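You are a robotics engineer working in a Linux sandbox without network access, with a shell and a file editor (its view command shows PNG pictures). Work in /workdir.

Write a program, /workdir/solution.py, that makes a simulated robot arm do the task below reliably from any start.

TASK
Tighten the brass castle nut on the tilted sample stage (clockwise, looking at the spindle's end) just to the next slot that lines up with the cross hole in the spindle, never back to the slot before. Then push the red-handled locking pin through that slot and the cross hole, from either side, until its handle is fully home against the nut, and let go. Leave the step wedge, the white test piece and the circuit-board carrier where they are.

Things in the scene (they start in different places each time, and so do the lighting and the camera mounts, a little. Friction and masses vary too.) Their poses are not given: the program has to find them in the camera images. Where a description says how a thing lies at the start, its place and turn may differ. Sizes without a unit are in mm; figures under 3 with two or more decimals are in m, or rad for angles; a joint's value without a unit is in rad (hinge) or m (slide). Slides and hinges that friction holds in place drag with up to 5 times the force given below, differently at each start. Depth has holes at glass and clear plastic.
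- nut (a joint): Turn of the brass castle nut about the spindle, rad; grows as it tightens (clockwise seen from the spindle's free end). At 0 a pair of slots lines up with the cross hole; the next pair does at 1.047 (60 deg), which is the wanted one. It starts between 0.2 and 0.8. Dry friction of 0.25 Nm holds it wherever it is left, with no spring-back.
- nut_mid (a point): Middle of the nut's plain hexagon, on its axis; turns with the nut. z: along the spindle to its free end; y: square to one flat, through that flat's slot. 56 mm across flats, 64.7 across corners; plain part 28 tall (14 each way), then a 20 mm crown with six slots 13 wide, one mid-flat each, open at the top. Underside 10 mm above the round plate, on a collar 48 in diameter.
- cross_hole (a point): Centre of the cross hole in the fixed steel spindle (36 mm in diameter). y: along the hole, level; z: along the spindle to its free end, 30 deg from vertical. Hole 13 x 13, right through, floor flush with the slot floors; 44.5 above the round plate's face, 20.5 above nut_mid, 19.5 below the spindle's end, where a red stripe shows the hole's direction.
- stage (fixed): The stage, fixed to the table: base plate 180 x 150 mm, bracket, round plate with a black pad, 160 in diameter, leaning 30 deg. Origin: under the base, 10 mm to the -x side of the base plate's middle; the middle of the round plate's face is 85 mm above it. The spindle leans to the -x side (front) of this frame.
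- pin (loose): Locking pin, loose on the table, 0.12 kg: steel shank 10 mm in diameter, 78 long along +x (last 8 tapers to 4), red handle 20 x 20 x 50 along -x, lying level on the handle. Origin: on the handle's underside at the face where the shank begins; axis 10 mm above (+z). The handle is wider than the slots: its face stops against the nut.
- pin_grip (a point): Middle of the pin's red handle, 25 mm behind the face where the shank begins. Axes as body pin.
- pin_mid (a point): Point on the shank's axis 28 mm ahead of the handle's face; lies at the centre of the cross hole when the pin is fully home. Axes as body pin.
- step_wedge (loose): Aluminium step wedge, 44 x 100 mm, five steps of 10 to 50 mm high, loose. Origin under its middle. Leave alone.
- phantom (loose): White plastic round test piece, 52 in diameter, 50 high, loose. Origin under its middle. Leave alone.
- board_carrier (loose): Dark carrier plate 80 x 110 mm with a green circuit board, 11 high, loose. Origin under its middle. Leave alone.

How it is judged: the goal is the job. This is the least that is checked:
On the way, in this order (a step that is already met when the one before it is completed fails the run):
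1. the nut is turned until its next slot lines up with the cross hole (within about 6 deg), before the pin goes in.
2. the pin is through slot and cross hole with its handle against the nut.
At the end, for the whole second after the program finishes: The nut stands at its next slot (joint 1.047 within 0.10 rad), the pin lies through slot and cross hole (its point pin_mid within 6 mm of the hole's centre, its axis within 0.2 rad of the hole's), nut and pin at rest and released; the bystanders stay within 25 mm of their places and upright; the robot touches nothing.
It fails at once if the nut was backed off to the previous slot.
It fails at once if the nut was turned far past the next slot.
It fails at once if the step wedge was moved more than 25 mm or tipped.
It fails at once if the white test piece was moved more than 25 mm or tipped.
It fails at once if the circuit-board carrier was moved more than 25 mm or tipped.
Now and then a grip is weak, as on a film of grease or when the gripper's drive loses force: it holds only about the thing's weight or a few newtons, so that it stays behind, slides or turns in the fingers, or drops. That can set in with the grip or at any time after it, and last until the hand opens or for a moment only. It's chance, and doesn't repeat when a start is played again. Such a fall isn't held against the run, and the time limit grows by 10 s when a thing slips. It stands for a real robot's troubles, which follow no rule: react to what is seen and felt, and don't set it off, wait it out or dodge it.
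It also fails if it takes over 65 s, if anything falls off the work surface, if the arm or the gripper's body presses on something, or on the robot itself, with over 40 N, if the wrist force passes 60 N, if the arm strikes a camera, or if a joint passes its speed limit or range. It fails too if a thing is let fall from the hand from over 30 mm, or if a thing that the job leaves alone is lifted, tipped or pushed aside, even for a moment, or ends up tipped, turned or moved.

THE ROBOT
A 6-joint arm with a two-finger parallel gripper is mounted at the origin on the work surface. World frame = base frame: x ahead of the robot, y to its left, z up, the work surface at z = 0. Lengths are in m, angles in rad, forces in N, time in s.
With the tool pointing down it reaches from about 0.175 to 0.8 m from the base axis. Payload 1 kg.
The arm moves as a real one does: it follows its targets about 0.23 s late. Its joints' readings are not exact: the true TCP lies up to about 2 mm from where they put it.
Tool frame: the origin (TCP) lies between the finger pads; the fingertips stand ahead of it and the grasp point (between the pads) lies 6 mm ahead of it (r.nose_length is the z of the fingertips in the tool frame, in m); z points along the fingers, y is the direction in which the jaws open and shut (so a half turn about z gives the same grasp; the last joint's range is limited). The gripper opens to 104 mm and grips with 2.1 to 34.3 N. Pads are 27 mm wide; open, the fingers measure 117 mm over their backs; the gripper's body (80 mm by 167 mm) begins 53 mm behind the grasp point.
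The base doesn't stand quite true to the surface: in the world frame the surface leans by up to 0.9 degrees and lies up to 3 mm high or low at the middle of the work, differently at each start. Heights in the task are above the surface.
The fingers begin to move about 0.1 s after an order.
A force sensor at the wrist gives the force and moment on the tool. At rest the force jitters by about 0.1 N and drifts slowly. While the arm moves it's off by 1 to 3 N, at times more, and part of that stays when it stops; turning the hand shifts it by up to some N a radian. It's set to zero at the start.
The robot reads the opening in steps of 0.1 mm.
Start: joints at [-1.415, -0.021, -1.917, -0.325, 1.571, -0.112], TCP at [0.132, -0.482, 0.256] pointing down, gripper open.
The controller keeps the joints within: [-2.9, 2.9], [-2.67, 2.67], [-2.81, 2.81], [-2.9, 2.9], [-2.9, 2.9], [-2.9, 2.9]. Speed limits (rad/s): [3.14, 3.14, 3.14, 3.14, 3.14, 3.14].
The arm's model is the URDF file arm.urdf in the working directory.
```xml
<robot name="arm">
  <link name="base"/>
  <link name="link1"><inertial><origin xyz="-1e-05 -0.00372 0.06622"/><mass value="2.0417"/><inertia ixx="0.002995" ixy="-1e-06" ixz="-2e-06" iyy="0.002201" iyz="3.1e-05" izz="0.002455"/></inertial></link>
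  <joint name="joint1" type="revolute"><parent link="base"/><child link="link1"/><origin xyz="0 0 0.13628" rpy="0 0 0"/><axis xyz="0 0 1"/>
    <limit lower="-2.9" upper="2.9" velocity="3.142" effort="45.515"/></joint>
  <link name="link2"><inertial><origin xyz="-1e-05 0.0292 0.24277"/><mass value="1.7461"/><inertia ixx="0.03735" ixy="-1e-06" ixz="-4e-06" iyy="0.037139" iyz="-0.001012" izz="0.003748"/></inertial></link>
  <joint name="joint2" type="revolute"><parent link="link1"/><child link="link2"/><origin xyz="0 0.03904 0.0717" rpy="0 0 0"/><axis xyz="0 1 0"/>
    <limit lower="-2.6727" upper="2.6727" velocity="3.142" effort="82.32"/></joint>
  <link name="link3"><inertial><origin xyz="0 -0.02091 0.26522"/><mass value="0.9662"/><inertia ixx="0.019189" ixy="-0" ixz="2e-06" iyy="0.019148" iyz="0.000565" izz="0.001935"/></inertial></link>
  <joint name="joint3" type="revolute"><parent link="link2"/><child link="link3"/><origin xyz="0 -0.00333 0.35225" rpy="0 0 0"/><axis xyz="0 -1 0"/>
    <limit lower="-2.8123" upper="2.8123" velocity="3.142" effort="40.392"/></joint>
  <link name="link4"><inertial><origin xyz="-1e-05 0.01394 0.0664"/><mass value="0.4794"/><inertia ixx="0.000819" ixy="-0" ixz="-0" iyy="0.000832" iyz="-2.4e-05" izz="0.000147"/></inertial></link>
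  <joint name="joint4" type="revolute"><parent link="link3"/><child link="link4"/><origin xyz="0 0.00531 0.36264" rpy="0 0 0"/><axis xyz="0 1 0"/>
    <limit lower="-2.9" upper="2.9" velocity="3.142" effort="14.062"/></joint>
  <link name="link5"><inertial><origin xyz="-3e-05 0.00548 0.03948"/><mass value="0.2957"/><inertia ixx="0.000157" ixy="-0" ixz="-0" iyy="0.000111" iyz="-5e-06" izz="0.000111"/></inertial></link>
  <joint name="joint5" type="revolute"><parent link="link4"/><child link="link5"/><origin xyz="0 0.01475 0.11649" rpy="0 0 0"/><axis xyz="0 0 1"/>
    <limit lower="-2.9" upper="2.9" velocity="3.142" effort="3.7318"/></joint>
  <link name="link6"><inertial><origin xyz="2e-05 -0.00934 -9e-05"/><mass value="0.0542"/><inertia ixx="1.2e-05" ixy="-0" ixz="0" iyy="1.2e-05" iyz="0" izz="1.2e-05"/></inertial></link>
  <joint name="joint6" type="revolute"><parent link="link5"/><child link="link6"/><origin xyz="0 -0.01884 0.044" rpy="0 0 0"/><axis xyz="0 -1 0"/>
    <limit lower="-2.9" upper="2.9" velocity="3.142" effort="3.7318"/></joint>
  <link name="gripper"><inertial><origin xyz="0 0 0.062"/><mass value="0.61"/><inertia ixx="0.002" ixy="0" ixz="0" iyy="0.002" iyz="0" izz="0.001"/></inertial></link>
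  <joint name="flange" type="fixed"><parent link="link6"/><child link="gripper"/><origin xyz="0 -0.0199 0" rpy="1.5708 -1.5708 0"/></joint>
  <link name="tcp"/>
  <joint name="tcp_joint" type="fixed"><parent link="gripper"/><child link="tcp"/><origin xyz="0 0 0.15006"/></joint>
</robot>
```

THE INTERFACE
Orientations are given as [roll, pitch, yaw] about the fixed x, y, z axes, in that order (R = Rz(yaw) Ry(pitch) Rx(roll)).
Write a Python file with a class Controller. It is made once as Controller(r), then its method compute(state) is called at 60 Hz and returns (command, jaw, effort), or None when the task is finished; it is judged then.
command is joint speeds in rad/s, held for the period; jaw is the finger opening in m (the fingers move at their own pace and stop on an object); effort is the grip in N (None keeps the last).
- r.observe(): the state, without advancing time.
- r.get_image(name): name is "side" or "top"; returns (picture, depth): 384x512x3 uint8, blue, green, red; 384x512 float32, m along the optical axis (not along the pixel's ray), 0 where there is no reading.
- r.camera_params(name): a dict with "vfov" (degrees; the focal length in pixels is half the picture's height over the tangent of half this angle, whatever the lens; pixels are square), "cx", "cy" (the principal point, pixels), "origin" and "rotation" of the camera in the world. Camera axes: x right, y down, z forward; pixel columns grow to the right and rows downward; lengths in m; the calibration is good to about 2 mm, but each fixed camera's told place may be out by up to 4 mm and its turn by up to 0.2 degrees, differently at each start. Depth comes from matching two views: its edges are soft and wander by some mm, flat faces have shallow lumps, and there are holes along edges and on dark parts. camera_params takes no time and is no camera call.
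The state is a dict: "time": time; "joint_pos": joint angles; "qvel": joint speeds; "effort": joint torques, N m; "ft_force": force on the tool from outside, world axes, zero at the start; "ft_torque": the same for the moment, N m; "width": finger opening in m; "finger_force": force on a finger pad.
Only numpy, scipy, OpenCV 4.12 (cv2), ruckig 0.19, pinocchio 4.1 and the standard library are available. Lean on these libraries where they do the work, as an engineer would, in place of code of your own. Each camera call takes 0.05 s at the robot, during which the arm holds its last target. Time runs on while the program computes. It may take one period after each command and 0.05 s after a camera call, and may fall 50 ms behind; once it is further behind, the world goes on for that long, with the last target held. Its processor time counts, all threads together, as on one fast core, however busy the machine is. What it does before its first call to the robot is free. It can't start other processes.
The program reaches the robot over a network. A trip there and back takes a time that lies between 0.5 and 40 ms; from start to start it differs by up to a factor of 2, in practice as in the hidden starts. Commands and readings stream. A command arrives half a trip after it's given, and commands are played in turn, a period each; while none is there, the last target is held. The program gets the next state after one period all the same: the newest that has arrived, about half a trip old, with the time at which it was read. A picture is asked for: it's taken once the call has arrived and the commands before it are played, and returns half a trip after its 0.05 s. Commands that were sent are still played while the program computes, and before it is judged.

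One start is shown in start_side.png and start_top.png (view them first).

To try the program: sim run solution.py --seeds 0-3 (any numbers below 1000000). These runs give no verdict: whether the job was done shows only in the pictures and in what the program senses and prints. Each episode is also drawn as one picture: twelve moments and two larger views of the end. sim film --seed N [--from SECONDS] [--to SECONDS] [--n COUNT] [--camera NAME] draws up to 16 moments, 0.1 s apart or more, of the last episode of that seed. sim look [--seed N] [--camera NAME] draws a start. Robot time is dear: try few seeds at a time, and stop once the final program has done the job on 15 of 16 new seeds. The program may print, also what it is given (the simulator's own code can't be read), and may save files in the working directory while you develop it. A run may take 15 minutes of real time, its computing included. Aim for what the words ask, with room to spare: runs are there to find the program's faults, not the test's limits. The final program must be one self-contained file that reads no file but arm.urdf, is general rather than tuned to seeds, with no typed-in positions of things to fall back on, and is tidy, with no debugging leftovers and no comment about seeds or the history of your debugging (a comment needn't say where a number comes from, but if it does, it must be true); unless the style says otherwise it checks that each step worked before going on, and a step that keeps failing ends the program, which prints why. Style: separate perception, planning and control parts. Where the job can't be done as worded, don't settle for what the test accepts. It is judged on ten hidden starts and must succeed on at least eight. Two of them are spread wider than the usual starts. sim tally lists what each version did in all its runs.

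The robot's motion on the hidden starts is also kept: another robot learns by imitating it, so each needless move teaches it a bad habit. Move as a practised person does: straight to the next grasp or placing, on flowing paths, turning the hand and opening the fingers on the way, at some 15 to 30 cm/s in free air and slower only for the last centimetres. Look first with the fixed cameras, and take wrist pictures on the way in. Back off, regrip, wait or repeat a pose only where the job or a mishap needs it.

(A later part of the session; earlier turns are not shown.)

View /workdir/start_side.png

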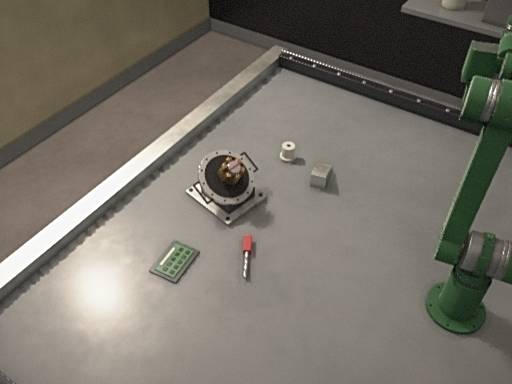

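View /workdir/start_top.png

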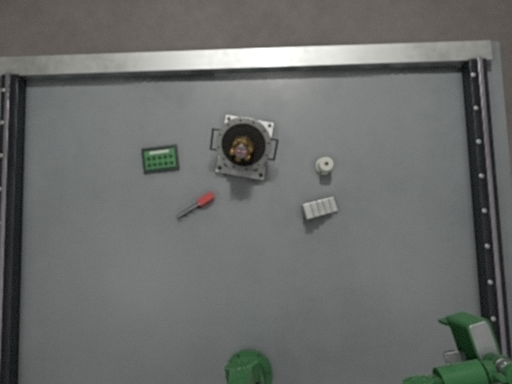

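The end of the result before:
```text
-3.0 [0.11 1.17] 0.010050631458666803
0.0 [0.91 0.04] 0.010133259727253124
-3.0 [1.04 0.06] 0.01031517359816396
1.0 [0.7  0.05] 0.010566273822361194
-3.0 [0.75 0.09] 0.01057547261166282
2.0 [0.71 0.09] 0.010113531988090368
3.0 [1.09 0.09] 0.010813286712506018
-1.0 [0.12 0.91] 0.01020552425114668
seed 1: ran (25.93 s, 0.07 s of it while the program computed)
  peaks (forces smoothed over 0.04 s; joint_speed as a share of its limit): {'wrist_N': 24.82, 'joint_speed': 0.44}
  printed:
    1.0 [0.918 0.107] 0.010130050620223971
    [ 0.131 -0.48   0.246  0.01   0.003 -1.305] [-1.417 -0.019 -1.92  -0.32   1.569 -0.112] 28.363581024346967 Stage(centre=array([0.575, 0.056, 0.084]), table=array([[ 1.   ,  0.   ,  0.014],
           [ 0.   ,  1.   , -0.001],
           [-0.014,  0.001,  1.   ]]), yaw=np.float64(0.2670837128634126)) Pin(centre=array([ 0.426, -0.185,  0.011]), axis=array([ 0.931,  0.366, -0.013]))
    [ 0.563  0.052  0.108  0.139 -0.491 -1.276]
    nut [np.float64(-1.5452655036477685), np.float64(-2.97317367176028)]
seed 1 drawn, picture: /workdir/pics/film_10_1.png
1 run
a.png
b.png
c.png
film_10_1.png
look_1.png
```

View /workdir/pics/film_10_1.png

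```bash
cd /workdir; cp dev/exp.pkl dev/exp_1.pkl; cat > dev/l1.py <<'E'
import pickle
exec(''.join(open('/workdir/dev/'+f).read() for f in('p0_head.py','p1_perc.py','p2_pin.py','p3_plan.py')))
np.set_printoptions(precision=1,suppress=True,linewidth=220,floatmode='fixed')
D=pickle.load(open('dev/exp.pkl','rb'));K=Kinematics()
for i,(tag,pose,q,s,jaw) in enumerate(D['log']):
    if i%(6 if tag in('close','probe','turn','ins','hold','open') else 14):continue
    m=K.pose(s['joint_pos'],pose[5]);R=hand_rotation(m)
    print(tag,'%.2f'%s['time'],pose[:3]*1e3,'e',(m-pose)[:3]@R*1e3,np.degrees((m-pose)[3:]),'F',s['ft_force']@R,'T',s['ft_torque']@R*100,'w %.1f %.1f'%(s['width']*1e3,s['finger_force']))
rows=[]
for tag,pose,fr in D['im'][1:]:
    row=[]
    for c,f in zip(D['cams'],fr):
        C=Camera.__new__(Camera);C.__dict__=c;u,v=C.project(pose[:3] if tag!='up' else D['st']['centre']).astype(int)
        row.append(cv2.resize(f[0][v-55:v+55,u-55:u+55],None,fx=4,fy=4,interpolation=cv2.INTER_CUBIC))
    rows.append(np.vstack(row))
cv2.imwrite('pics/a.png',np.hstack(rows))
E
python3 dev/l1.py
```

View /workdir/pics/a.png

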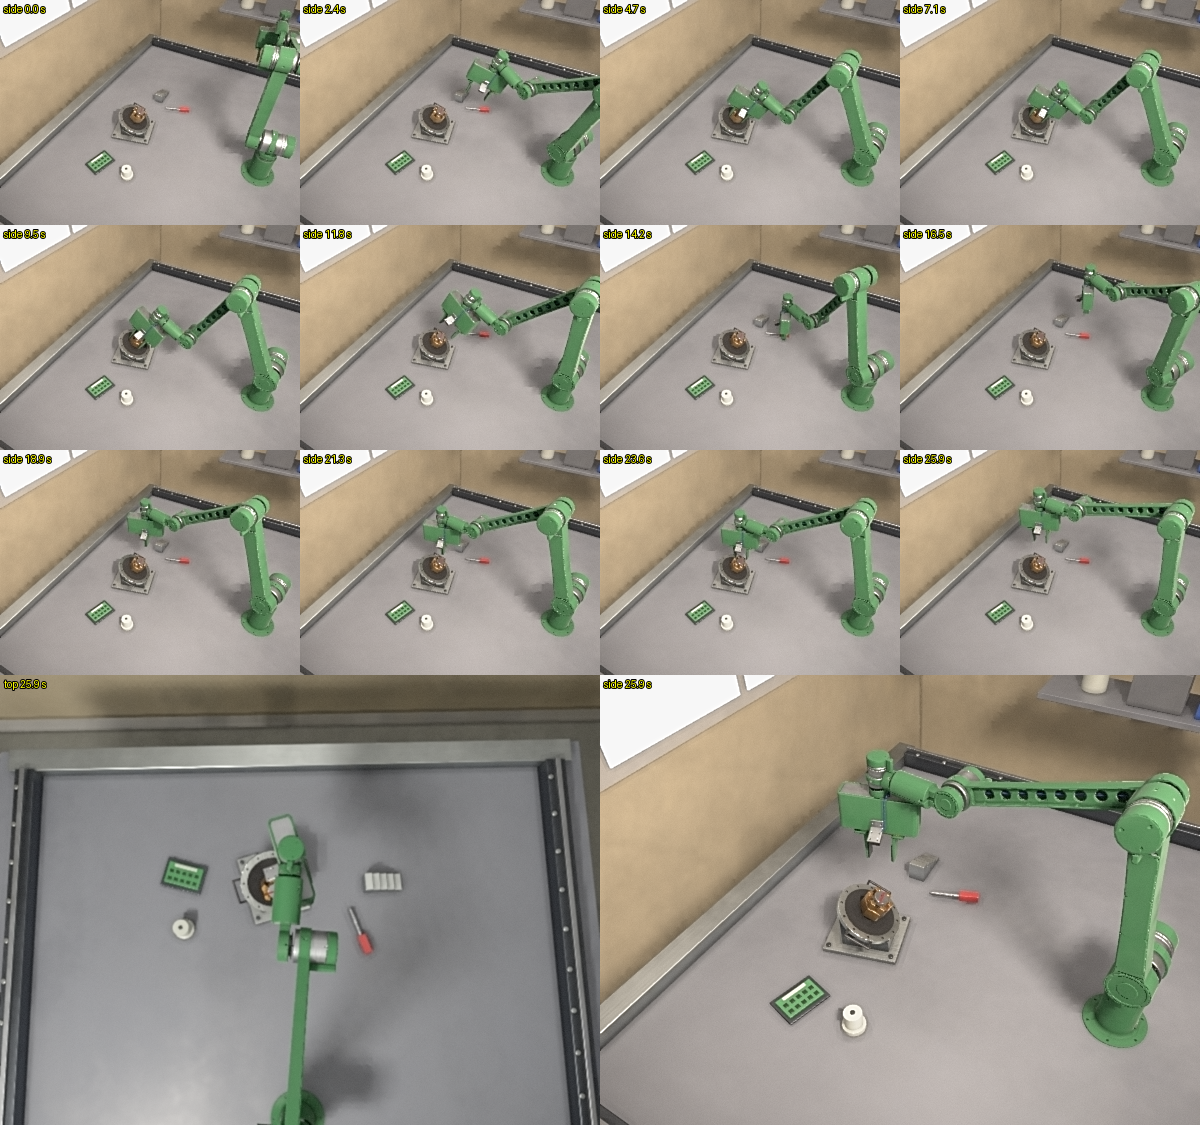

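```text
app 0.00 [ 130.6 -480.4  246.1] e [ 0.0  0.0 -0.0] [-0.0  0.0 -0.0] F [0.0 0.0 0.0] T [-0.2 -0.5 -0.2] w 103.8 0.0
app 0.42 [ 141.5 -465.9  244.4] e [11.2 13.8 -2.1] [-0.3  0.7 -0.1] F [-0.2  0.2 -0.3] T [-1.4  1.2 -0.1] w 87.6 0.0
app 0.65 [ 177.5 -417.8  238.9] e [35.7 42.8 -8.6] [-1.1  2.3 -0.0] F [0.1 0.2 0.9] T [-2.9  2.3 -0.2] w 85.1 0.0
app 0.88 [ 216.5 -365.7  232.9] e [ 42.9  50.4 -12.4] [-1.2  2.7  0.0] F [-0.1  0.7 -0.3] T [-3.4  0.6  0.3] w 84.9 0.0
app 1.12 [ 255.6 -313.6  227.0] e [ 43.9  50.8 -15.2] [-1.3  2.7  0.1] F [0.2 1.3 0.1] T [-4.9  0.6 -0.1] w 84.9 0.0
app 1.35 [ 294.6 -261.5  221.0] e [ 43.9  50.1 -17.7] [-1.3  2.7  0.1] F [-0.1  0.2 -1.0] T [-7.8 -0.4 -0.1] w 84.9 0.0
app 1.58 [ 333.6 -209.5  215.0] e [ 43.9  49.2 -20.1] [-1.3  2.7  0.1] F [-1.5  0.5  1.0] T [-10.2  -0.3   0.6] w 84.9 0.0
app 1.82 [ 372.6 -157.4  209.1] e [ 43.8  48.2 -22.5] [-1.3  2.7  0.1] F [-1.2 -0.6 -1.0] T [-14.5   0.0   0.4] w 84.9 0.0
app 2.05 [ 411.6 -105.3  203.1] e [ 43.3  46.5 -25.6] [-1.3  2.5  0.2] F [-0.3  0.3 -0.8] T [-14.9  -0.7  -0.2] w 84.9 0.0
app 2.28 [450.6 -53.3 197.1] e [ 41.7  44.5 -28.1] [-1.1  2.5  0.4] F [ 0.0 -1.5 -1.2] T [-19.2   1.4   0.9] w 84.9 0.0
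app 2.52 [489.6  -1.2 191.1] e [ 40.3  44.8 -29.6] [-0.9  2.7  0.4] F [-0.6 -0.4 -2.2] T [-19.9   0.3   0.5] w 84.9 0.0
app 2.75 [520.4  37.0 181.6] e [ 29.4  31.9 -30.9] [-0.5  1.9  0.4] F [ 0.2 -0.5 -2.2] T [-20.8  -1.2   0.5] w 84.9 0.0
app 2.98 [539.0  45.2 152.1] e [  5.5   5.4 -38.4] [0.1 0.2 0.6] F [-0.4  0.7 -0.7] T [-21.8  -2.2   0.7] w 84.9 0.0
app 3.22 [555.4  49.9 121.6] e [ -1.9  -2.4 -39.2] [ 0.2 -0.3  0.6] F [-0.2 -0.1  0.4] T [-23.9  -0.3   0.8] w 84.9 0.0
app 3.45 [562.7  52.0 107.9] e [ -3.2  -3.3 -21.3] [ 0.3 -0.3  0.5] F [-0.3 -0.1 -1.0] T [-23.8   0.2   0.3] w 84.9 0.0
app 3.68 [562.7  52.0 107.9] e [-2.6 -3.5 -5.5] [ 0.2 -0.4  0.4] F [-0.2  0.7  0.0] T [-24.2   0.4   0.4] w 84.9 0.0
app 3.92 [562.7  52.0 107.9] e [-1.8 -4.0 -2.5] [ 0.2 -0.5  0.3] F [-0.5  0.5 -0.4] T [-23.9  -0.5   0.7] w 84.9 0.0
app 4.15 [562.7  52.0 107.9] e [-1.1 -3.9 -2.0] [ 0.2 -0.6  0.2] F [-0.3  0.2 -0.4] T [-24.3  -0.3   0.4] w 84.9 0.0
close 4.38 [562.7  52.0 107.9] e [-0.8 -3.9 -1.9] [ 0.1 -0.6  0.2] F [-0.4  0.3 -0.4] T [-24.6  -0.8   1.2] w 84.9 0.0
close 4.48 [562.7  52.0 107.9] e [-0.7 -3.9 -1.9] [ 0.1 -0.6  0.2] F [-0.4  0.4 -0.5] T [-24.0  -0.1   0.9] w 77.1 0.0
close 4.58 [562.7  52.0 107.9] e [-0.3 -1.4 -1.0] [-0.0 -0.3 -0.2] F [ -2.9   8.9 -15.3] T [-261.8  -62.3    0.9] w 55.9 33.9
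close 4.68 [562.7  52.0 107.9] e [-0.3 -1.4 -1.0] [-0.0 -0.3 -0.2] F [-2.3  6.9 -9.1] T [-211.5  -46.9    1.1] w 55.9 34.0
close 4.78 [562.7  52.0 107.9] e [-0.3 -1.4 -1.0] [-0.0 -0.3 -0.2] F [-2.4  6.5 -9.1] T [-202.0  -44.1    0.2] w 55.9 34.0
close 4.88 [562.7  52.0 107.9] e [-0.3 -1.4 -1.0] [-0.0 -0.3 -0.2] F [-2.1  6.6 -9.2] T [-204.2  -40.6    0.9] w 55.9 34.0
close 4.98 [562.7  52.0 107.9] e [-0.3 -1.4 -1.0] [-0.0 -0.3 -0.2] F [-1.8  6.7 -9.4] T [-203.0  -38.0    0.5] w 55.9 34.0
close 5.08 [562.7  52.0 107.9] e [-0.3 -1.4 -1.0] [-0.0 -0.3 -0.2] F [-2.1  6.6 -9.3] T [-203.7  -38.3    0.4] w 55.9 34.0
close 5.18 [562.7  52.0 107.9] e [-0.3 -1.4 -1.0] [-0.0 -0.3 -0.2] F [-2.0  6.5 -9.3] T [-204.1  -38.0    0.5] w 55.9 34.0
close 5.28 [562.7  52.0 107.9] e [-0.3 -1.4 -1.0] [-0.0 -0.3 -0.2] F [-2.0  6.6 -9.2] T [-203.6  -38.3    0.7] w 55.9 34.0
close 5.38 [562.7  52.0 107.9] e [-0.3 -1.4 -1.0] [-0.0 -0.3 -0.2] F [-2.0  6.5 -9.4] T [-203.2  -37.9    0.6] w 55.9 34.0
probe 5.48 [562.7  52.0 107.9] e [-0.3 -1.4 -1.0] [-0.0 -0.3 -0.2] F [-2.1  6.6 -9.2] T [-204.0  -38.2    0.1] w 55.9 34.0
probe 5.58 [561.8  51.7 107.3] e [-0.3 -2.5 -1.0] [-0.0 -0.3 -0.2] F [-2.0  6.6 -9.4] T [-203.8  -37.2    0.4] w 55.9 34.0
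probe 5.68 [561.5  51.6 107.2] e [-0.3 -2.9 -1.0] [-0.0 -0.3 -0.2] F [-1.8  6.2 -8.4] T [-196.7  -35.7    1.1] w 55.9 34.0
probe 5.78 [561.5  51.6 107.2] e [-0.3 -2.9 -1.1] [-0.0 -0.3 -0.2] F [-1.0  3.7 -4.4] T [-160.1  -23.7    0.3] w 55.9 34.0
probe 5.88 [561.5  51.6 107.2] e [-0.3 -2.9 -1.1] [-0.0 -0.3 -0.2] F [-0.7  2.8 -3.0] T [-155.3  -20.5    4.0] w 55.9 34.0
probe 5.98 [561.5  51.6 107.2] e [-0.3 -2.9 -1.1] [ 0.0 -0.3 -0.1] F [-0.7  2.2 -1.9] T [-160.3  -21.3   18.9] w 55.9 34.0
probe 6.08 [561.5  51.6 107.2] e [-0.3 -2.9 -1.1] [ 0.1 -0.3 -0.1] F [-0.6  1.3 -0.6] T [-162.2  -20.8   32.9] w 55.9 33.9
probe 6.18 [561.5  51.6 107.2] e [-0.3 -2.9 -1.1] [ 0.1 -0.4 -0.1] F [-0.7  0.9  0.7] T [-161.7  -20.7   45.4] w 55.9 33.9
probe 6.28 [561.5  51.6 107.2] e [-0.3 -2.9 -1.1] [ 0.1 -0.4 -0.1] F [-0.7  0.6  2.1] T [-161.7  -20.0   53.7] w 55.9 33.9
probe 6.38 [561.5  51.6 107.2] e [-0.3 -2.9 -1.1] [ 0.1 -0.4 -0.0] F [-0.6  0.4  3.4] T [-159.9  -16.5   53.2] w 55.9 33.9
probe 6.48 [562.1  51.8 107.5] e [-0.3 -2.2 -1.1] [ 0.1 -0.4  0.0] F [-0.3  0.1  4.6] T [-158.3  -15.8   52.8] w 55.9 33.9
probe 6.58 [563.7  52.3 108.4] e [-0.3 -0.2 -1.1] [ 0.1 -0.4  0.1] F [-0.3  0.1  4.9] T [-160.6  -15.3   53.1] w 55.9 33.9
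probe 6.68 [564.0  52.4 108.6] e [-0.3  0.2 -1.1] [ 0.1 -0.4  0.1] F [-0.4  0.8  4.3] T [-171.6  -18.6   52.6] w 55.9 33.9
probe 6.78 [564.0  52.4 108.6] e [-0.3  0.1 -1.1] [ 0.1 -0.4  0.1] F [-2.3  6.2 -4.3] T [-254.2  -46.4   52.0] w 55.9 33.9
probe 6.88 [564.0  52.4 108.6] e [-0.3  0.1 -1.1] [ 0.1 -0.3  0.1] F [-3.2  8.4 -8.3] T [-287.2  -57.8   51.6] w 55.9 33.9
probe 6.98 [564.0  52.4 108.6] e [-0.3  0.1 -1.1] [ 0.1 -0.3  0.1] F [-3.2  9.2 -8.8] T [-290.2  -58.6   49.3] w 55.9 33.9
probe 7.08 [564.0  52.4 108.6] e [-0.3  0.1 -1.1] [ 0.1 -0.3  0.1] F [-3.3  9.3 -9.3] T [-290.0  -59.7   48.4] w 55.9 33.9
probe 7.18 [564.0  52.4 108.6] e [-0.3  0.1 -1.1] [ 0.1 -0.3  0.1] F [-3.3  9.7 -9.2] T [-290.4  -59.3   49.0] w 55.9 33.9
probe 7.28 [564.0  52.4 108.6] e [-0.3  0.1 -1.1] [ 0.1 -0.3  0.1] F [-3.3  9.5 -9.2] T [-290.7  -59.0   49.3] w 55.9 33.9
probe 7.38 [564.0  52.4 108.6] e [-0.3  0.1 -1.1] [ 0.1 -0.3  0.1] F [-3.4  9.6 -9.3] T [-290.8  -59.3   49.3] w 55.9 33.9
probe 7.48 [563.7  52.3 108.4] e [-0.3 -0.3 -1.1] [ 0.1 -0.3  0.1] F [-3.4  9.6 -9.3] T [-290.8  -59.3   49.0] w 55.9 33.9
probe 7.58 [562.8  52.0 107.9] e [-0.3 -1.4 -1.1] [ 0.1 -0.3  0.1] F [-3.3  9.7 -9.3] T [-290.8  -59.6   49.0] w 55.9 33.9
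probe 7.68 [562.7  52.0 107.9] e [-0.3 -1.4 -1.1] [ 0.1 -0.3  0.1] F [-3.3  9.6 -9.4] T [-290.8  -59.8   48.5] w 55.9 33.9
probe 7.78 [562.7  52.0 107.9] e [-0.3 -1.4 -1.1] [ 0.1 -0.3  0.1] F [-3.3  9.7 -8.4] T [-294.7  -60.2   49.4] w 55.9 33.9
probe 7.88 [562.7  52.0 107.9] e [-0.3 -1.4 -1.1] [ 0.1 -0.3  0.1] F [-3.3  9.7 -7.9] T [-297.2  -59.8   49.9] w 55.9 33.9
probe 7.98 [562.7  52.0 107.9] e [-0.3 -1.4 -1.1] [ 0.1 -0.3  0.1] F [-3.1  9.5 -7.3] T [-294.5  -58.8   50.5] w 55.9 33.9
probe 8.08 [562.7  52.0 107.9] e [-0.3 -1.4 -1.1] [ 0.1 -0.3  0.1] F [-3.1  9.2 -7.0] T [-291.5  -57.2   50.8] w 55.9 33.9
probe 8.18 [562.7  52.0 107.9] e [-0.3 -1.4 -1.1] [ 0.1 -0.3  0.1] F [-3.1  9.1 -6.7] T [-290.5  -57.0   50.4] w 55.9 33.9
probe 8.28 [562.7  52.0 107.9] e [-0.3 -1.4 -1.1] [ 0.1 -0.3  0.1] F [-3.1  9.2 -6.7] T [-289.4  -56.9   50.0] w 55.9 33.9
turn 8.38 [562.7  52.0 107.9] e [-0.3 -1.4 -1.1] [ 0.1 -0.3  0.1] F [-3.1  9.1 -6.7] T [-289.0  -56.8   50.8] w 55.9 33.9
turn 8.48 [562.7  52.0 107.9] e [-0.3 -1.4 -1.1] [ 0.1 -0.3  1.0] F [-3.1  9.1 -6.6] T [-289.9  -56.5   50.3] w 55.9 33.9
turn 8.58 [562.7  52.0 107.9] e [-0.3 -1.4 -1.1] [ 0.1 -0.3  3.8] F [-2.8  9.2 -6.4] T [-289.4  -51.7   25.7] w 55.9 34.0
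turn 8.68 [562.7  52.0 107.9] e [-0.4 -1.4 -1.1] [ 0.0 -0.3  6.9] F [-1.1  8.9 -4.5] T [-275.7  -28.2  -47.6] w 55.9 34.0
turn 8.78 [562.7  52.0 107.9] e [-0.4 -1.6 -1.1] [ 0.0 -0.3  8.3] F [0.9 2.8 3.0] T [-178.3    4.0  -52.3] w 55.9 34.0
turn 8.88 [562.7  52.0 107.9] e [-0.5 -2.0 -1.1] [ 0.0 -0.4  9.0] F [2.0 1.6 6.0] T [-148.0   17.0  -53.8] w 55.9 34.0
turn 8.98 [562.7  52.0 107.9] e [-0.6 -2.3 -1.2] [ 0.0 -0.4  9.3] F [ 2.3 -0.5 10.3] T [-113.1   26.3  -55.2] w 55.9 34.0
turn 9.08 [562.7  52.0 107.9] e [-0.8 -2.7 -1.2] [ 0.0 -0.4  9.5] F [ 2.9 -2.4 12.3] T [-92.9  30.8 -56.6] w 55.9 34.0
turn 9.18 [562.7  52.0 107.9] e [-1.0 -3.1 -1.2] [ 0.1 -0.4  9.5] F [ 2.2 -4.2 13.8] T [-71.8  33.3 -57.6] w 55.9 34.0
turn 9.28 [562.7  52.0 107.9] e [-1.2 -3.4 -1.2] [ 0.1 -0.5  9.6] F [ 2.0 -5.8 15.9] T [-47.7  31.6 -57.5] w 55.9 34.0
turn 9.38 [562.7  52.0 107.9] e [-1.4 -3.8 -1.2] [ 0.1 -0.5  9.0] F [ 2.2 -6.2 17.5] T [-23.3  28.8 -59.3] w 55.9 34.0
turn 9.48 [562.7  52.0 107.9] e [-1.6 -4.1 -1.2] [ 0.1 -0.5  6.6] F [ 1.3 -8.1 20.0] T [  2.0  22.9 -59.8] w 55.9 34.0
turn 9.58 [562.7  52.0 107.9] e [-1.8 -4.4 -1.2] [ 0.2 -0.6  4.0] F [ 0.2 -9.2 20.3] T [ 18.3  16.6 -58.7] w 55.9 34.0
turn 9.68 [562.7  52.0 107.9] e [-1.9 -4.5 -1.2] [ 0.2 -0.6  2.5] F [ 0.7 -9.9 21.5] T [ 26.8  12.5 -58.9] w 55.9 34.0
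turn 9.78 [562.7  52.0 107.9] e [-2.0 -4.6 -1.2] [ 0.2 -0.6  1.7] F [ 0.6 -9.9 21.3] T [ 30.0  10.6 -58.5] w 55.9 34.0
turn 9.88 [562.7  52.0 107.9] e [-2.0 -4.6 -1.2] [ 0.2 -0.6  1.4] F [ 0.5 -9.7 21.7] T [ 31.8  10.3 -57.4] w 55.9 34.0
turn 9.98 [562.7  52.0 107.9] e [-2.0 -4.6 -1.2] [ 0.2 -0.6  1.2] F [ 0.4 -9.6 21.9] T [ 32.2   9.1 -57.1] w 55.9 34.0
turn 10.08 [562.7  52.0 107.9] e [-2.0 -4.6 -1.2] [ 0.2 -0.6  1.1] F [ 0.4 -9.8 21.9] T [ 32.7   9.2 -57.4] w 55.9 34.0
turn 10.18 [562.7  52.0 107.9] e [-2.0 -4.6 -1.2] [ 0.2 -0.6  1.1] F [ 0.3 -9.7 21.8] T [ 32.8   8.9 -57.8] w 55.9 34.0
turn 10.28 [562.7  52.0 107.9] e [-2.0 -4.6 -1.2] [ 0.2 -0.6  1.1] F [ 0.5 -9.8 22.0] T [ 33.2   9.5 -57.8] w 55.9 34.0
open 10.38 [562.7  52.0 107.9] e [-2.0 -4.6 -1.2] [ 0.2 -0.6  1.1] F [ 0.5 -9.8 21.9] T [ 33.8   8.8 -58.1] w 55.9 34.0
open 10.48 [562.7  52.0 107.9] e [-2.0 -4.8 -1.4] [ 0.2 -0.7  0.9] F [1.9 0.4 9.3] T [-46.5  35.4 -19.1] w 56.3 3.3
open 10.58 [562.7  52.0 107.9] e [-3.2 -6.9 -3.8] [ 0.3 -1.3  0.7] F [ 0.5  1.1 -0.3] T [-22.9  13.0   0.2] w 73.8 0.0
open 10.68 [562.7  52.0 107.9] e [-2.9 -6.5 -3.5] [ 0.2 -1.1  0.5] F [ 0.8  0.9 -0.7] T [-21.9  13.0   1.5] w 79.2 0.0
open 10.78 [562.7  52.0 107.9] e [-2.7 -5.5 -3.1] [ 0.2 -1.0  0.4] F [ 0.0  0.9 -0.2] T [-22.3  13.1   1.4] w 79.9 0.0
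topin 10.92 [562.6  51.9 108.2] e [-2.7 -4.3 -2.2] [ 0.2 -0.8  0.3] F [ 0.2  0.5 -0.4] T [-21.6  12.9   1.2] w 80.0 0.0
topin 11.15 [549.8  48.3 131.9] e [-2.8 -2.7 22.8] [ 0.2 -0.6  0.3] F [0.6 0.6 0.4] T [-22.0  13.1   0.5] w 80.0 0.0
topin 11.38 [527.9  42.1 172.6] e [-3.9 -2.6 42.7] [ 0.2 -0.6  0.4] F [ 0.4  0.6 -0.7] T [-21.8  13.1   1.4] w 80.0 0.0
topin 11.62 [510.2  24.5 194.9] e [-18.5  -4.2  30.8] [ 0.7 -2.4  3.7] F [ 1.2  1.9 -1.1] T [-20.8  13.1   1.7] w 80.0 0.0
topin 11.85 [488.3 -30.0 195.2] e [-57.2  -3.0  18.2] [ 1.9 -7.1 12.6] F [-0.1  1.3 -2.4] T [-20.3  10.8   0.8] w 80.0 0.0
topin 12.08 [464.1 -90.7 195.2] e [-69.0  10.2  14.2] [ 2.1 -8.5 15.4] F [0.3 0.8 2.5] T [-13.3  13.2   1.2] w 80.0 0.0
topin 12.32 [ 440.1 -150.9  195.2] e [-67.1  25.8   8.3] [ 2.0 -8.8 15.7] F [1.5 0.1 0.8] T [-7.1 10.5  1.4] w 80.0 0.0
topin 12.55 [ 427.0 -183.7  185.0] e [-37.6  23.2 -10.3] [ 0.9 -5.7  9.4] F [ 0.7 -0.3 -2.5] T [0.7 9.3 0.5] w 80.0 0.0
topin 12.78 [ 426.5 -184.8  130.5] e [-10.7   4.4 -54.1] [-0.1 -1.9  2.0] F [ 2.2  0.2 -1.5] T [-0.1  3.8  1.2] w 80.0 0.0
topin 13.02 [ 426.5 -184.8   82.6] e [ -5.2  -1.5 -53.6] [-0.2 -0.9  0.3] F [ 2.5  0.3 -0.6] T [-0.8  2.0 -0.2] w 80.0 0.0
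down 13.25 [ 426.5 -184.8   76.9] e [ -3.7  -1.3 -17.3] [-0.2 -0.6  0.1] F [ 0.1  1.4 -0.2] T [-2.2  2.5  1.1] w 80.0 0.0
down 13.48 [ 426.5 -184.8   58.5] e [ -3.5  -1.8 -22.2] [-0.3 -0.7  0.1] F [ 2.1  0.6 -0.6] T [-1.5  2.3  1.6] w 52.5 0.0
down 13.72 [ 426.5 -184.8   35.1] e [ -3.1  -1.7 -26.6] [-0.2 -0.6  0.1] F [1.9 0.8 0.2] T [-1.5  2.0  1.5] w 50.1 0.0
down 13.95 [ 426.5 -184.8   17.5] e [ -3.1  -1.8 -21.6] [-0.2 -0.6  0.1] F [ 1.8  1.4 -0.1] T [-1.8  2.1  0.3] w 50.0 0.0
down 14.18 [ 426.5 -184.8   17.3] e [-2.9 -1.6 -6.5] [-0.2 -0.5  0.1] F [ 0.7  0.2 -0.8] T [-1.8  2.4  0.9] w 50.0 0.0
down 14.42 [ 426.5 -184.8   17.3] e [-3.1 -1.7 -3.4] [-0.2 -0.6  0.1] F [ 1.7  0.9 -0.1] T [-1.0  1.9  1.7] w 50.0 0.0
close 14.71 [ 426.5 -184.8   17.3] e [-3.0 -1.7 -2.9] [-0.2 -0.6  0.1] F [ 1.5  1.0 -0.2] T [-1.8  2.0  0.8] w 50.0 0.0
close 14.81 [ 426.5 -184.8   17.3] e [-3.0 -1.7 -2.8] [-0.2 -0.6  0.1] F [ 1.5  0.8 -0.1] T [-1.3  2.2  0.4] w 45.3 0.0
close 14.91 [ 426.5 -184.8   17.3] e [-2.8 -2.1 -3.0] [-0.3 -0.6  0.2] F [ 1.7 -0.1 -1.1] T [8.5 0.3 1.1] w 21.2 0.1
close 15.01 [ 426.5 -184.8   17.3] e [-3.0 -1.8 -2.9] [-0.2 -0.6  0.2] F [ 2.1  1.6 -2.8] T [-16.4  11.8   0.2] w 19.8 33.9
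close 15.11 [ 426.5 -184.8   17.3] e [-3.0 -1.8 -2.9] [-0.3 -0.6  0.1] F [ 1.9  0.8 -1.8] T [-4.6  5.3  0.9] w 19.8 34.0
close 15.21 [ 426.5 -184.8   17.3] e [-3.0 -1.8 -2.9] [-0.2 -0.6  0.1] F [ 1.5  0.5 -0.9] T [ 1.4 -2.1  0.0] w 19.9 10.3
close 15.31 [ 426.5 -184.8   17.3] e [-3.0 -1.8 -2.9] [-0.2 -0.6  0.1] F [ 1.4  0.7 -1.0] T [-0.1 -1.4  1.2] w 19.9 10.1
close 15.41 [ 426.5 -184.8   17.3] e [-3.0 -1.8 -2.9] [-0.2 -0.6  0.1] F [ 1.3  0.4 -1.1] T [ 3.7 -4.1  0.3] w 19.9 10.1
carry 15.71 [ 426.5 -184.8   32.5] e [-2.7 -1.5 12.6] [-0.2 -0.5  0.1] F [ 1.6  0.3 -0.2] T [ 9.2 -4.9  0.3] w 19.9 10.1
carry 15.94 [ 426.5 -184.8   91.2] e [-2.1 -0.2 53.5] [ 0.0 -0.2  0.1] F [ 0.4 -0.1  0.3] T [-2.4 -0.5 -0.0] w 8.7 0.0
carry 16.18 [ 426.5 -184.8  156.4] e [-3.1 -1.5 66.1] [-0.1 -0.3  0.1] F [ 2.3  2.9 -0.5] T [-1.5  1.7  0.8] w 0.5 0.0
carry 16.41 [ 431.1 -182.1  197.4] e [ 1.9 -2.8 45.4] [-0.1 -0.4 -2.2] F [1.0 0.8 0.4] T [-1.8  1.3  0.3] w 0.5 0.0
carry 16.64 [ 465.0 -162.4  200.0] e [33.6 -4.7  9.4] [ -0.2  -0.4 -15.5] F [ 1.5 -0.1 -0.8] T [0.4 3.1 1.1] w 0.5 0.0
carry 16.88 [ 510.0 -136.3  200.0] e [50.2  8.2 -0.9] [ -0.1  -0.5 -22.6] F [1.3 1.6 0.2] T [-1.3  2.2  0.3] w 0.5 0.0
carry 17.11 [ 554.9 -110.1  200.0] e [46.3 27.6 -2.5] [ -0.1  -0.5 -23.9] F [0.4 0.9 0.1] T [-0.8  1.5  0.8] w 0.5 0.0
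carry 17.34 [588.1 -90.8 197.9] e [24.8 33.0 -5.1] [ -0.0  -0.5 -18.2] F [1.7 0.4 2.4] T [ 1.3 -0.5 -0.6] w 0.5 0.0
carry 17.57 [592.3 -88.3 161.5] e [  1.6   8.9 -36.1] [-0.0 -0.5 -4.7] F [-0.0  0.1 -0.4] T [ 1.2  1.3 -0.3] w 0.5 0.0
carry 17.81 [592.3 -88.3 129.5] e [ -1.2  -2.0 -37.1] [-0.0 -0.7 -0.3] F [-0.0 -0.2  0.2] T [ 1.4 -0.4 -0.2] w 0.5 0.0
carry 18.04 [592.3 -88.3 128.5] e [ -1.4  -3.1 -10.8] [-0.0 -0.6  0.3] F [-0.6 -0.4  0.2] T [ 0.4  0.6 -0.2] w 0.5 0.0
carry 18.27 [592.3 -88.3 128.5] e [-0.3 -3.2 -4.9] [-0.0 -0.6  0.2] F [ 0.1 -0.4 -0.4] T [ 0.3  0.8 -0.2] w 0.5 0.0
ins 18.63 [592.1 -87.2 128.5] e [ 1.8 -2.6 -3.6] [-0.0 -0.6  0.0] F [-0.1 -0.2 -0.2] T [ 1.0 -0.7 -0.0] w 0.5 0.0
ins 18.73 [591.4 -84.8 128.5] e [ 4.3 -2.6 -3.5] [-0.1 -0.6  0.0] F [ 0.5  0.0 -0.4] T [-0.3  0.9  0.5] w 0.5 0.0
ins 18.83 [590.7 -82.4 128.5] e [ 5.5 -2.6 -2.8] [-0.0 -0.5  0.0] F [-0.1  0.0 -0.5] T [ 0.4  0.5 -0.7] w 0.5 0.0
ins 18.93 [590.1 -80.0 128.5] e [ 5.7 -2.5 -1.9] [-0.0 -0.4  0.1] F [ 0.5 -0.1 -0.5] T [-0.4  0.7 -0.3] w 0.5 0.0
ins 19.03 [589.4 -77.6 128.5] e [ 5.8 -2.7 -2.0] [-0.0 -0.5  0.1] F [ 0.1  0.2 -0.3] T [ 0.6  0.6 -0.1] w 0.5 0.0
ins 19.13 [588.8 -75.2 128.5] e [ 5.9 -2.8 -2.5] [-0.0 -0.5  0.1] F [0.7 0.2 0.0] T [0.8 0.8 0.4] w 0.5 0.0
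ins 19.23 [588.1 -72.8 128.5] e [ 5.8 -2.9 -2.9] [-0.0 -0.6  0.1] F [ 0.6 -0.5 -0.2] T [ 0.5  0.2 -0.6] w 0.5 0.0
ins 19.33 [587.4 -70.4 128.6] e [ 5.8 -3.0 -3.1] [-0.0 -0.6  0.1] F [ 0.3 -0.1 -0.2] T [ 0.4  0.8 -0.9] w 0.5 0.0
ins 19.43 [586.8 -67.9 128.6] e [ 5.8 -3.0 -3.3] [-0.0 -0.6  0.1] F [ 0.2 -0.3 -0.1] T [ 0.7  0.2 -0.8] w 0.5 0.0
ins 19.53 [586.1 -65.5 128.6] e [ 5.8 -3.0 -3.3] [-0.0 -0.6  0.1] F [ 0.7 -0.1 -0.0] T [-0.1 -0.0 -0.3] w 0.5 0.0
ins 19.63 [585.5 -63.1 128.6] e [ 5.8 -3.0 -3.4] [-0.0 -0.6  0.1] F [ 0.2  0.1 -0.3] T [ 0.3  0.1 -0.0] w 0.5 0.0
ins 19.73 [584.8 -60.7 128.6] e [ 5.8 -3.0 -3.4] [-0.0 -0.6  0.1] F [ 0.3  0.2 -0.2] T [0.4 0.4 0.5] w 0.5 0.0
ins 19.83 [584.1 -58.3 128.6] e [ 5.8 -3.0 -3.4] [-0.0 -0.6  0.1] F [ 0.4 -0.4 -0.2] T [ 0.5  0.0 -0.9] w 0.5 0.0
ins 19.93 [583.5 -55.9 128.6] e [ 5.8 -3.0 -3.4] [-0.0 -0.6  0.1] F [ 0.3  0.1 -0.0] T [ 0.6  0.5 -0.1] w 0.5 0.0
ins 20.03 [582.8 -53.5 128.6] e [ 5.8 -3.0 -3.4] [-0.0 -0.6  0.1] F [ 0.0  0.2 -0.1] T [0.7 0.2 0.2] w 0.5 0.0
ins 20.13 [582.2 -51.1 128.7] e [ 5.8 -3.0 -3.4] [-0.0 -0.6  0.1] F [-0.3  0.2 -0.4] T [ 0.9  0.5 -0.0] w 0.5 0.0
ins 20.23 [581.5 -48.7 128.7] e [ 5.8 -3.0 -3.4] [-0.0 -0.6  0.1] F [-0.5 -0.3 -0.3] T [ 0.3  0.0 -0.0] w 0.5 0.0
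ins 20.33 [580.8 -46.2 128.7] e [ 5.8 -3.0 -3.4] [-0.0 -0.6  0.1] F [ 0.2 -0.1  0.1] T [ 0.8 -0.3  0.4] w 0.5 0.0
ins 20.43 [580.2 -43.8 128.7] e [ 5.8 -3.0 -3.4] [-0.0 -0.6  0.1] F [-0.2 -0.6  0.5] T [ 0.2  0.2 -1.0] w 0.5 0.0
ins 20.53 [579.5 -41.4 128.7] e [ 5.8 -3.0 -3.4] [-0.0 -0.6  0.1] F [-0.0 -0.4 -0.6] T [ 0.2  1.1 -0.7] w 0.5 0.0
ins 20.63 [578.9 -39.0 128.7] e [ 5.8 -3.0 -3.4] [-0.0 -0.6  0.1] F [ 0.6  0.1 -0.3] T [ 0.1  0.3 -0.8] w 0.5 0.0
ins 20.73 [578.2 -36.6 128.7] e [ 5.8 -3.0 -3.4] [-0.0 -0.6  0.1] F [ 0.3 -0.0 -0.5] T [0.1 1.2 0.4] w 0.5 0.0
ins 20.83 [577.5 -34.2 128.7] e [ 5.7 -3.0 -3.4] [ 0.0 -0.6  0.1] F [ 0.5  0.1 -0.5] T [ 0.0  0.6 -0.7] w 0.5 0.0
ins 20.93 [576.9 -31.8 128.7] e [ 5.7 -3.0 -3.4] [ 0.0 -0.6  0.1] F [ 0.4 -0.0 -0.0] T [ 0.4  0.7 -0.1] w 0.5 0.0
ins 21.03 [576.2 -29.4 128.8] e [ 5.7 -3.0 -3.4] [ 0.0 -0.6  0.1] F [ 0.1 -0.3 -0.1] T [ 0.8  0.6 -0.3] w 0.5 0.0
ins 21.13 [575.6 -26.9 128.8] e [ 5.7 -3.0 -3.4] [ 0.0 -0.6  0.1] F [-0.1 -0.0  0.1] T [ 0.2  0.6 -0.5] w 0.5 0.0
ins 21.23 [574.9 -24.5 128.8] e [ 5.7 -3.0 -3.4] [ 0.0 -0.6  0.1] F [0.2 0.2 0.2] T [ 0.3 -0.0 -0.8] w 0.5 0.0
ins 21.33 [574.2 -22.1 128.8] e [ 5.7 -3.0 -3.4] [ 0.0 -0.6  0.1] F [-0.1 -0.3 -0.2] T [ 0.9  0.3 -0.3] w 0.5 0.0
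ins 21.43 [573.6 -19.7 128.8] e [ 5.7 -3.0 -3.4] [ 0.0 -0.6  0.1] F [ 0.2 -0.3 -0.4] T [0.2 0.4 0.1] w 0.5 0.0
ins 21.53 [572.9 -17.3 128.8] e [ 5.7 -3.0 -3.4] [ 0.0 -0.6  0.1] F [-0.3  0.2 -0.5] T [ 0.4  0.7 -0.5] w 0.5 0.0
ins 21.63 [572.3 -14.9 128.8] e [ 5.7 -3.0 -3.4] [ 0.0 -0.6  0.1] F [ 0.4 -0.3 -0.2] T [-0.4  0.3 -0.4] w 0.5 0.0
ins 21.73 [571.6 -12.5 128.8] e [ 5.7 -3.0 -3.4] [ 0.0 -0.6  0.1] F [ 0.5 -0.0 -0.9] T [ 0.7 -0.3 -0.3] w 0.5 0.0
ins 21.83 [570.9 -10.1 128.9] e [ 5.6 -3.0 -3.4] [ 0.0 -0.6  0.1] F [ 0.0 -0.3 -0.7] T [ 0.5  0.6 -0.1] w 0.5 0.0
ins 21.93 [570.3  -7.7 128.9] e [ 5.6 -2.9 -3.4] [ 0.0 -0.6  0.1] F [-0.0 -0.2 -0.0] T [ 0.4  0.6 -0.1] w 0.5 0.0
ins 22.03 [569.6  -5.2 128.9] e [ 5.6 -2.9 -3.4] [ 0.0 -0.6  0.1] F [-0.0 -0.2  0.2] T [ 0.9 -0.2 -0.1] w 0.5 0.0
ins 22.13 [569.0  -2.8 128.9] e [ 5.6 -2.9 -3.3] [ 0.0 -0.6  0.1] F [-0.0 -0.4  0.1] T [ 0.1 -0.1 -0.3] w 0.5 0.0
ins 22.23 [568.6  -1.5 128.9] e [ 4.5 -2.9 -3.4] [ 0.0 -0.6  0.1] F [ 0.2 -0.6 -0.2] T [ 0.5  0.7 -0.3] w 0.5 0.0
hold 22.33 [568.6  -1.5 128.9] e [ 2.1 -3.0 -3.4] [ 0.0 -0.6  0.1] F [ 0.1 -0.1 -0.6] T [ 0.8 -0.1 -0.6] w 0.5 0.0
hold 22.43 [568.6  -1.5 128.9] e [-0.1 -3.2 -3.4] [ 0.0 -0.6  0.2] F [ 0.2 -0.3 -0.3] T [0.6 0.4 0.2] w 0.5 0.0
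hold 22.53 [568.6  -1.5 128.9] e [-2.1 -3.6 -3.3] [ 0.1 -0.6  0.3] F [-0.3 -0.1 -0.4] T [ 0.9 -1.2 -0.3] w 0.5 0.0
hold 22.63 [568.6  -1.5 128.9] e [-1.9 -3.4 -3.4] [ 0.1 -0.6  0.3] F [-0.1  0.1 -0.4] T [ 0.9 -1.2 -0.3] w 0.5 0.0
hold 22.73 [568.6  -1.5 128.9] e [-1.4 -3.2 -3.4] [ 0.0 -0.6  0.2] F [-0.1 -0.1 -0.2] T [ 1.3 -1.8 -0.4] w 0.5 0.0
open 22.96 [568.6  -1.5 128.9] e [-0.7 -3.0 -3.3] [ 0.0 -0.6  0.1] F [-0.3 -0.3 -0.5] T [ 0.8  0.5 -0.8] w 0.5 0.0
open 23.06 [568.6  -1.5 128.9] e [-0.6 -3.0 -3.3] [ 0.0 -0.6  0.1] F [-0.3 -0.2 -0.3] T [ 0.8  0.5 -0.5] w 8.4 0.0
open 23.16 [568.6  -1.5 128.9] e [-0.5 -2.9 -3.4] [ 0.0 -0.6  0.1] F [-0.1 -0.3 -0.5] T [0.5 0.2 0.0] w 33.8 0.0
open 23.26 [568.6  -1.5 128.9] e [-0.5 -2.9 -3.4] [ 0.0 -0.6  0.1] F [-0.2 -0.3 -0.3] T [-0.2  0.3 -0.4] w 48.0 0.0
open 23.36 [568.6  -1.5 128.9] e [-0.5 -2.9 -3.4] [ 0.0 -0.6  0.1] F [-0.4 -0.2 -0.4] T [0.6 0.4 0.1] w 49.7 0.0
up 23.43 [568.6  -1.5 129.1] e [-0.5 -2.9 -3.2] [ 0.0 -0.6  0.1] F [-0.3 -0.2 -0.4] T [ 0.1  0.4 -0.1] w 50.0 0.0
up 23.66 [568.6  -1.5 153.9] e [-0.7 -2.3 20.5] [ 0.0 -0.5  0.1] F [ 0.0  0.1 -0.1] T [ 1.2  0.6 -0.0] w 50.0 0.0
up 23.89 [568.6  -1.5 210.1] e [-0.2 -2.4 50.3] [ 0.1 -0.4  0.1] F [ 0.0 -0.5  0.2] T [ 0.7  0.3 -0.1] w 50.0 0.0
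up 24.12 [568.6  -1.5 228.9] e [ 0.2 -3.1 21.8] [ 0.0 -0.7  0.1] F [ 0.3  0.1 -0.8] T [ 1.2  0.0 -0.3] w 50.0 0.0
up 24.36 [568.6  -1.5 228.9] e [-0.5 -2.5  1.1] [ 0.0 -0.6  0.1] F [ 0.4 -0.0 -0.0] T [-0.2 -0.0 -0.2] w 50.0 0.0
```

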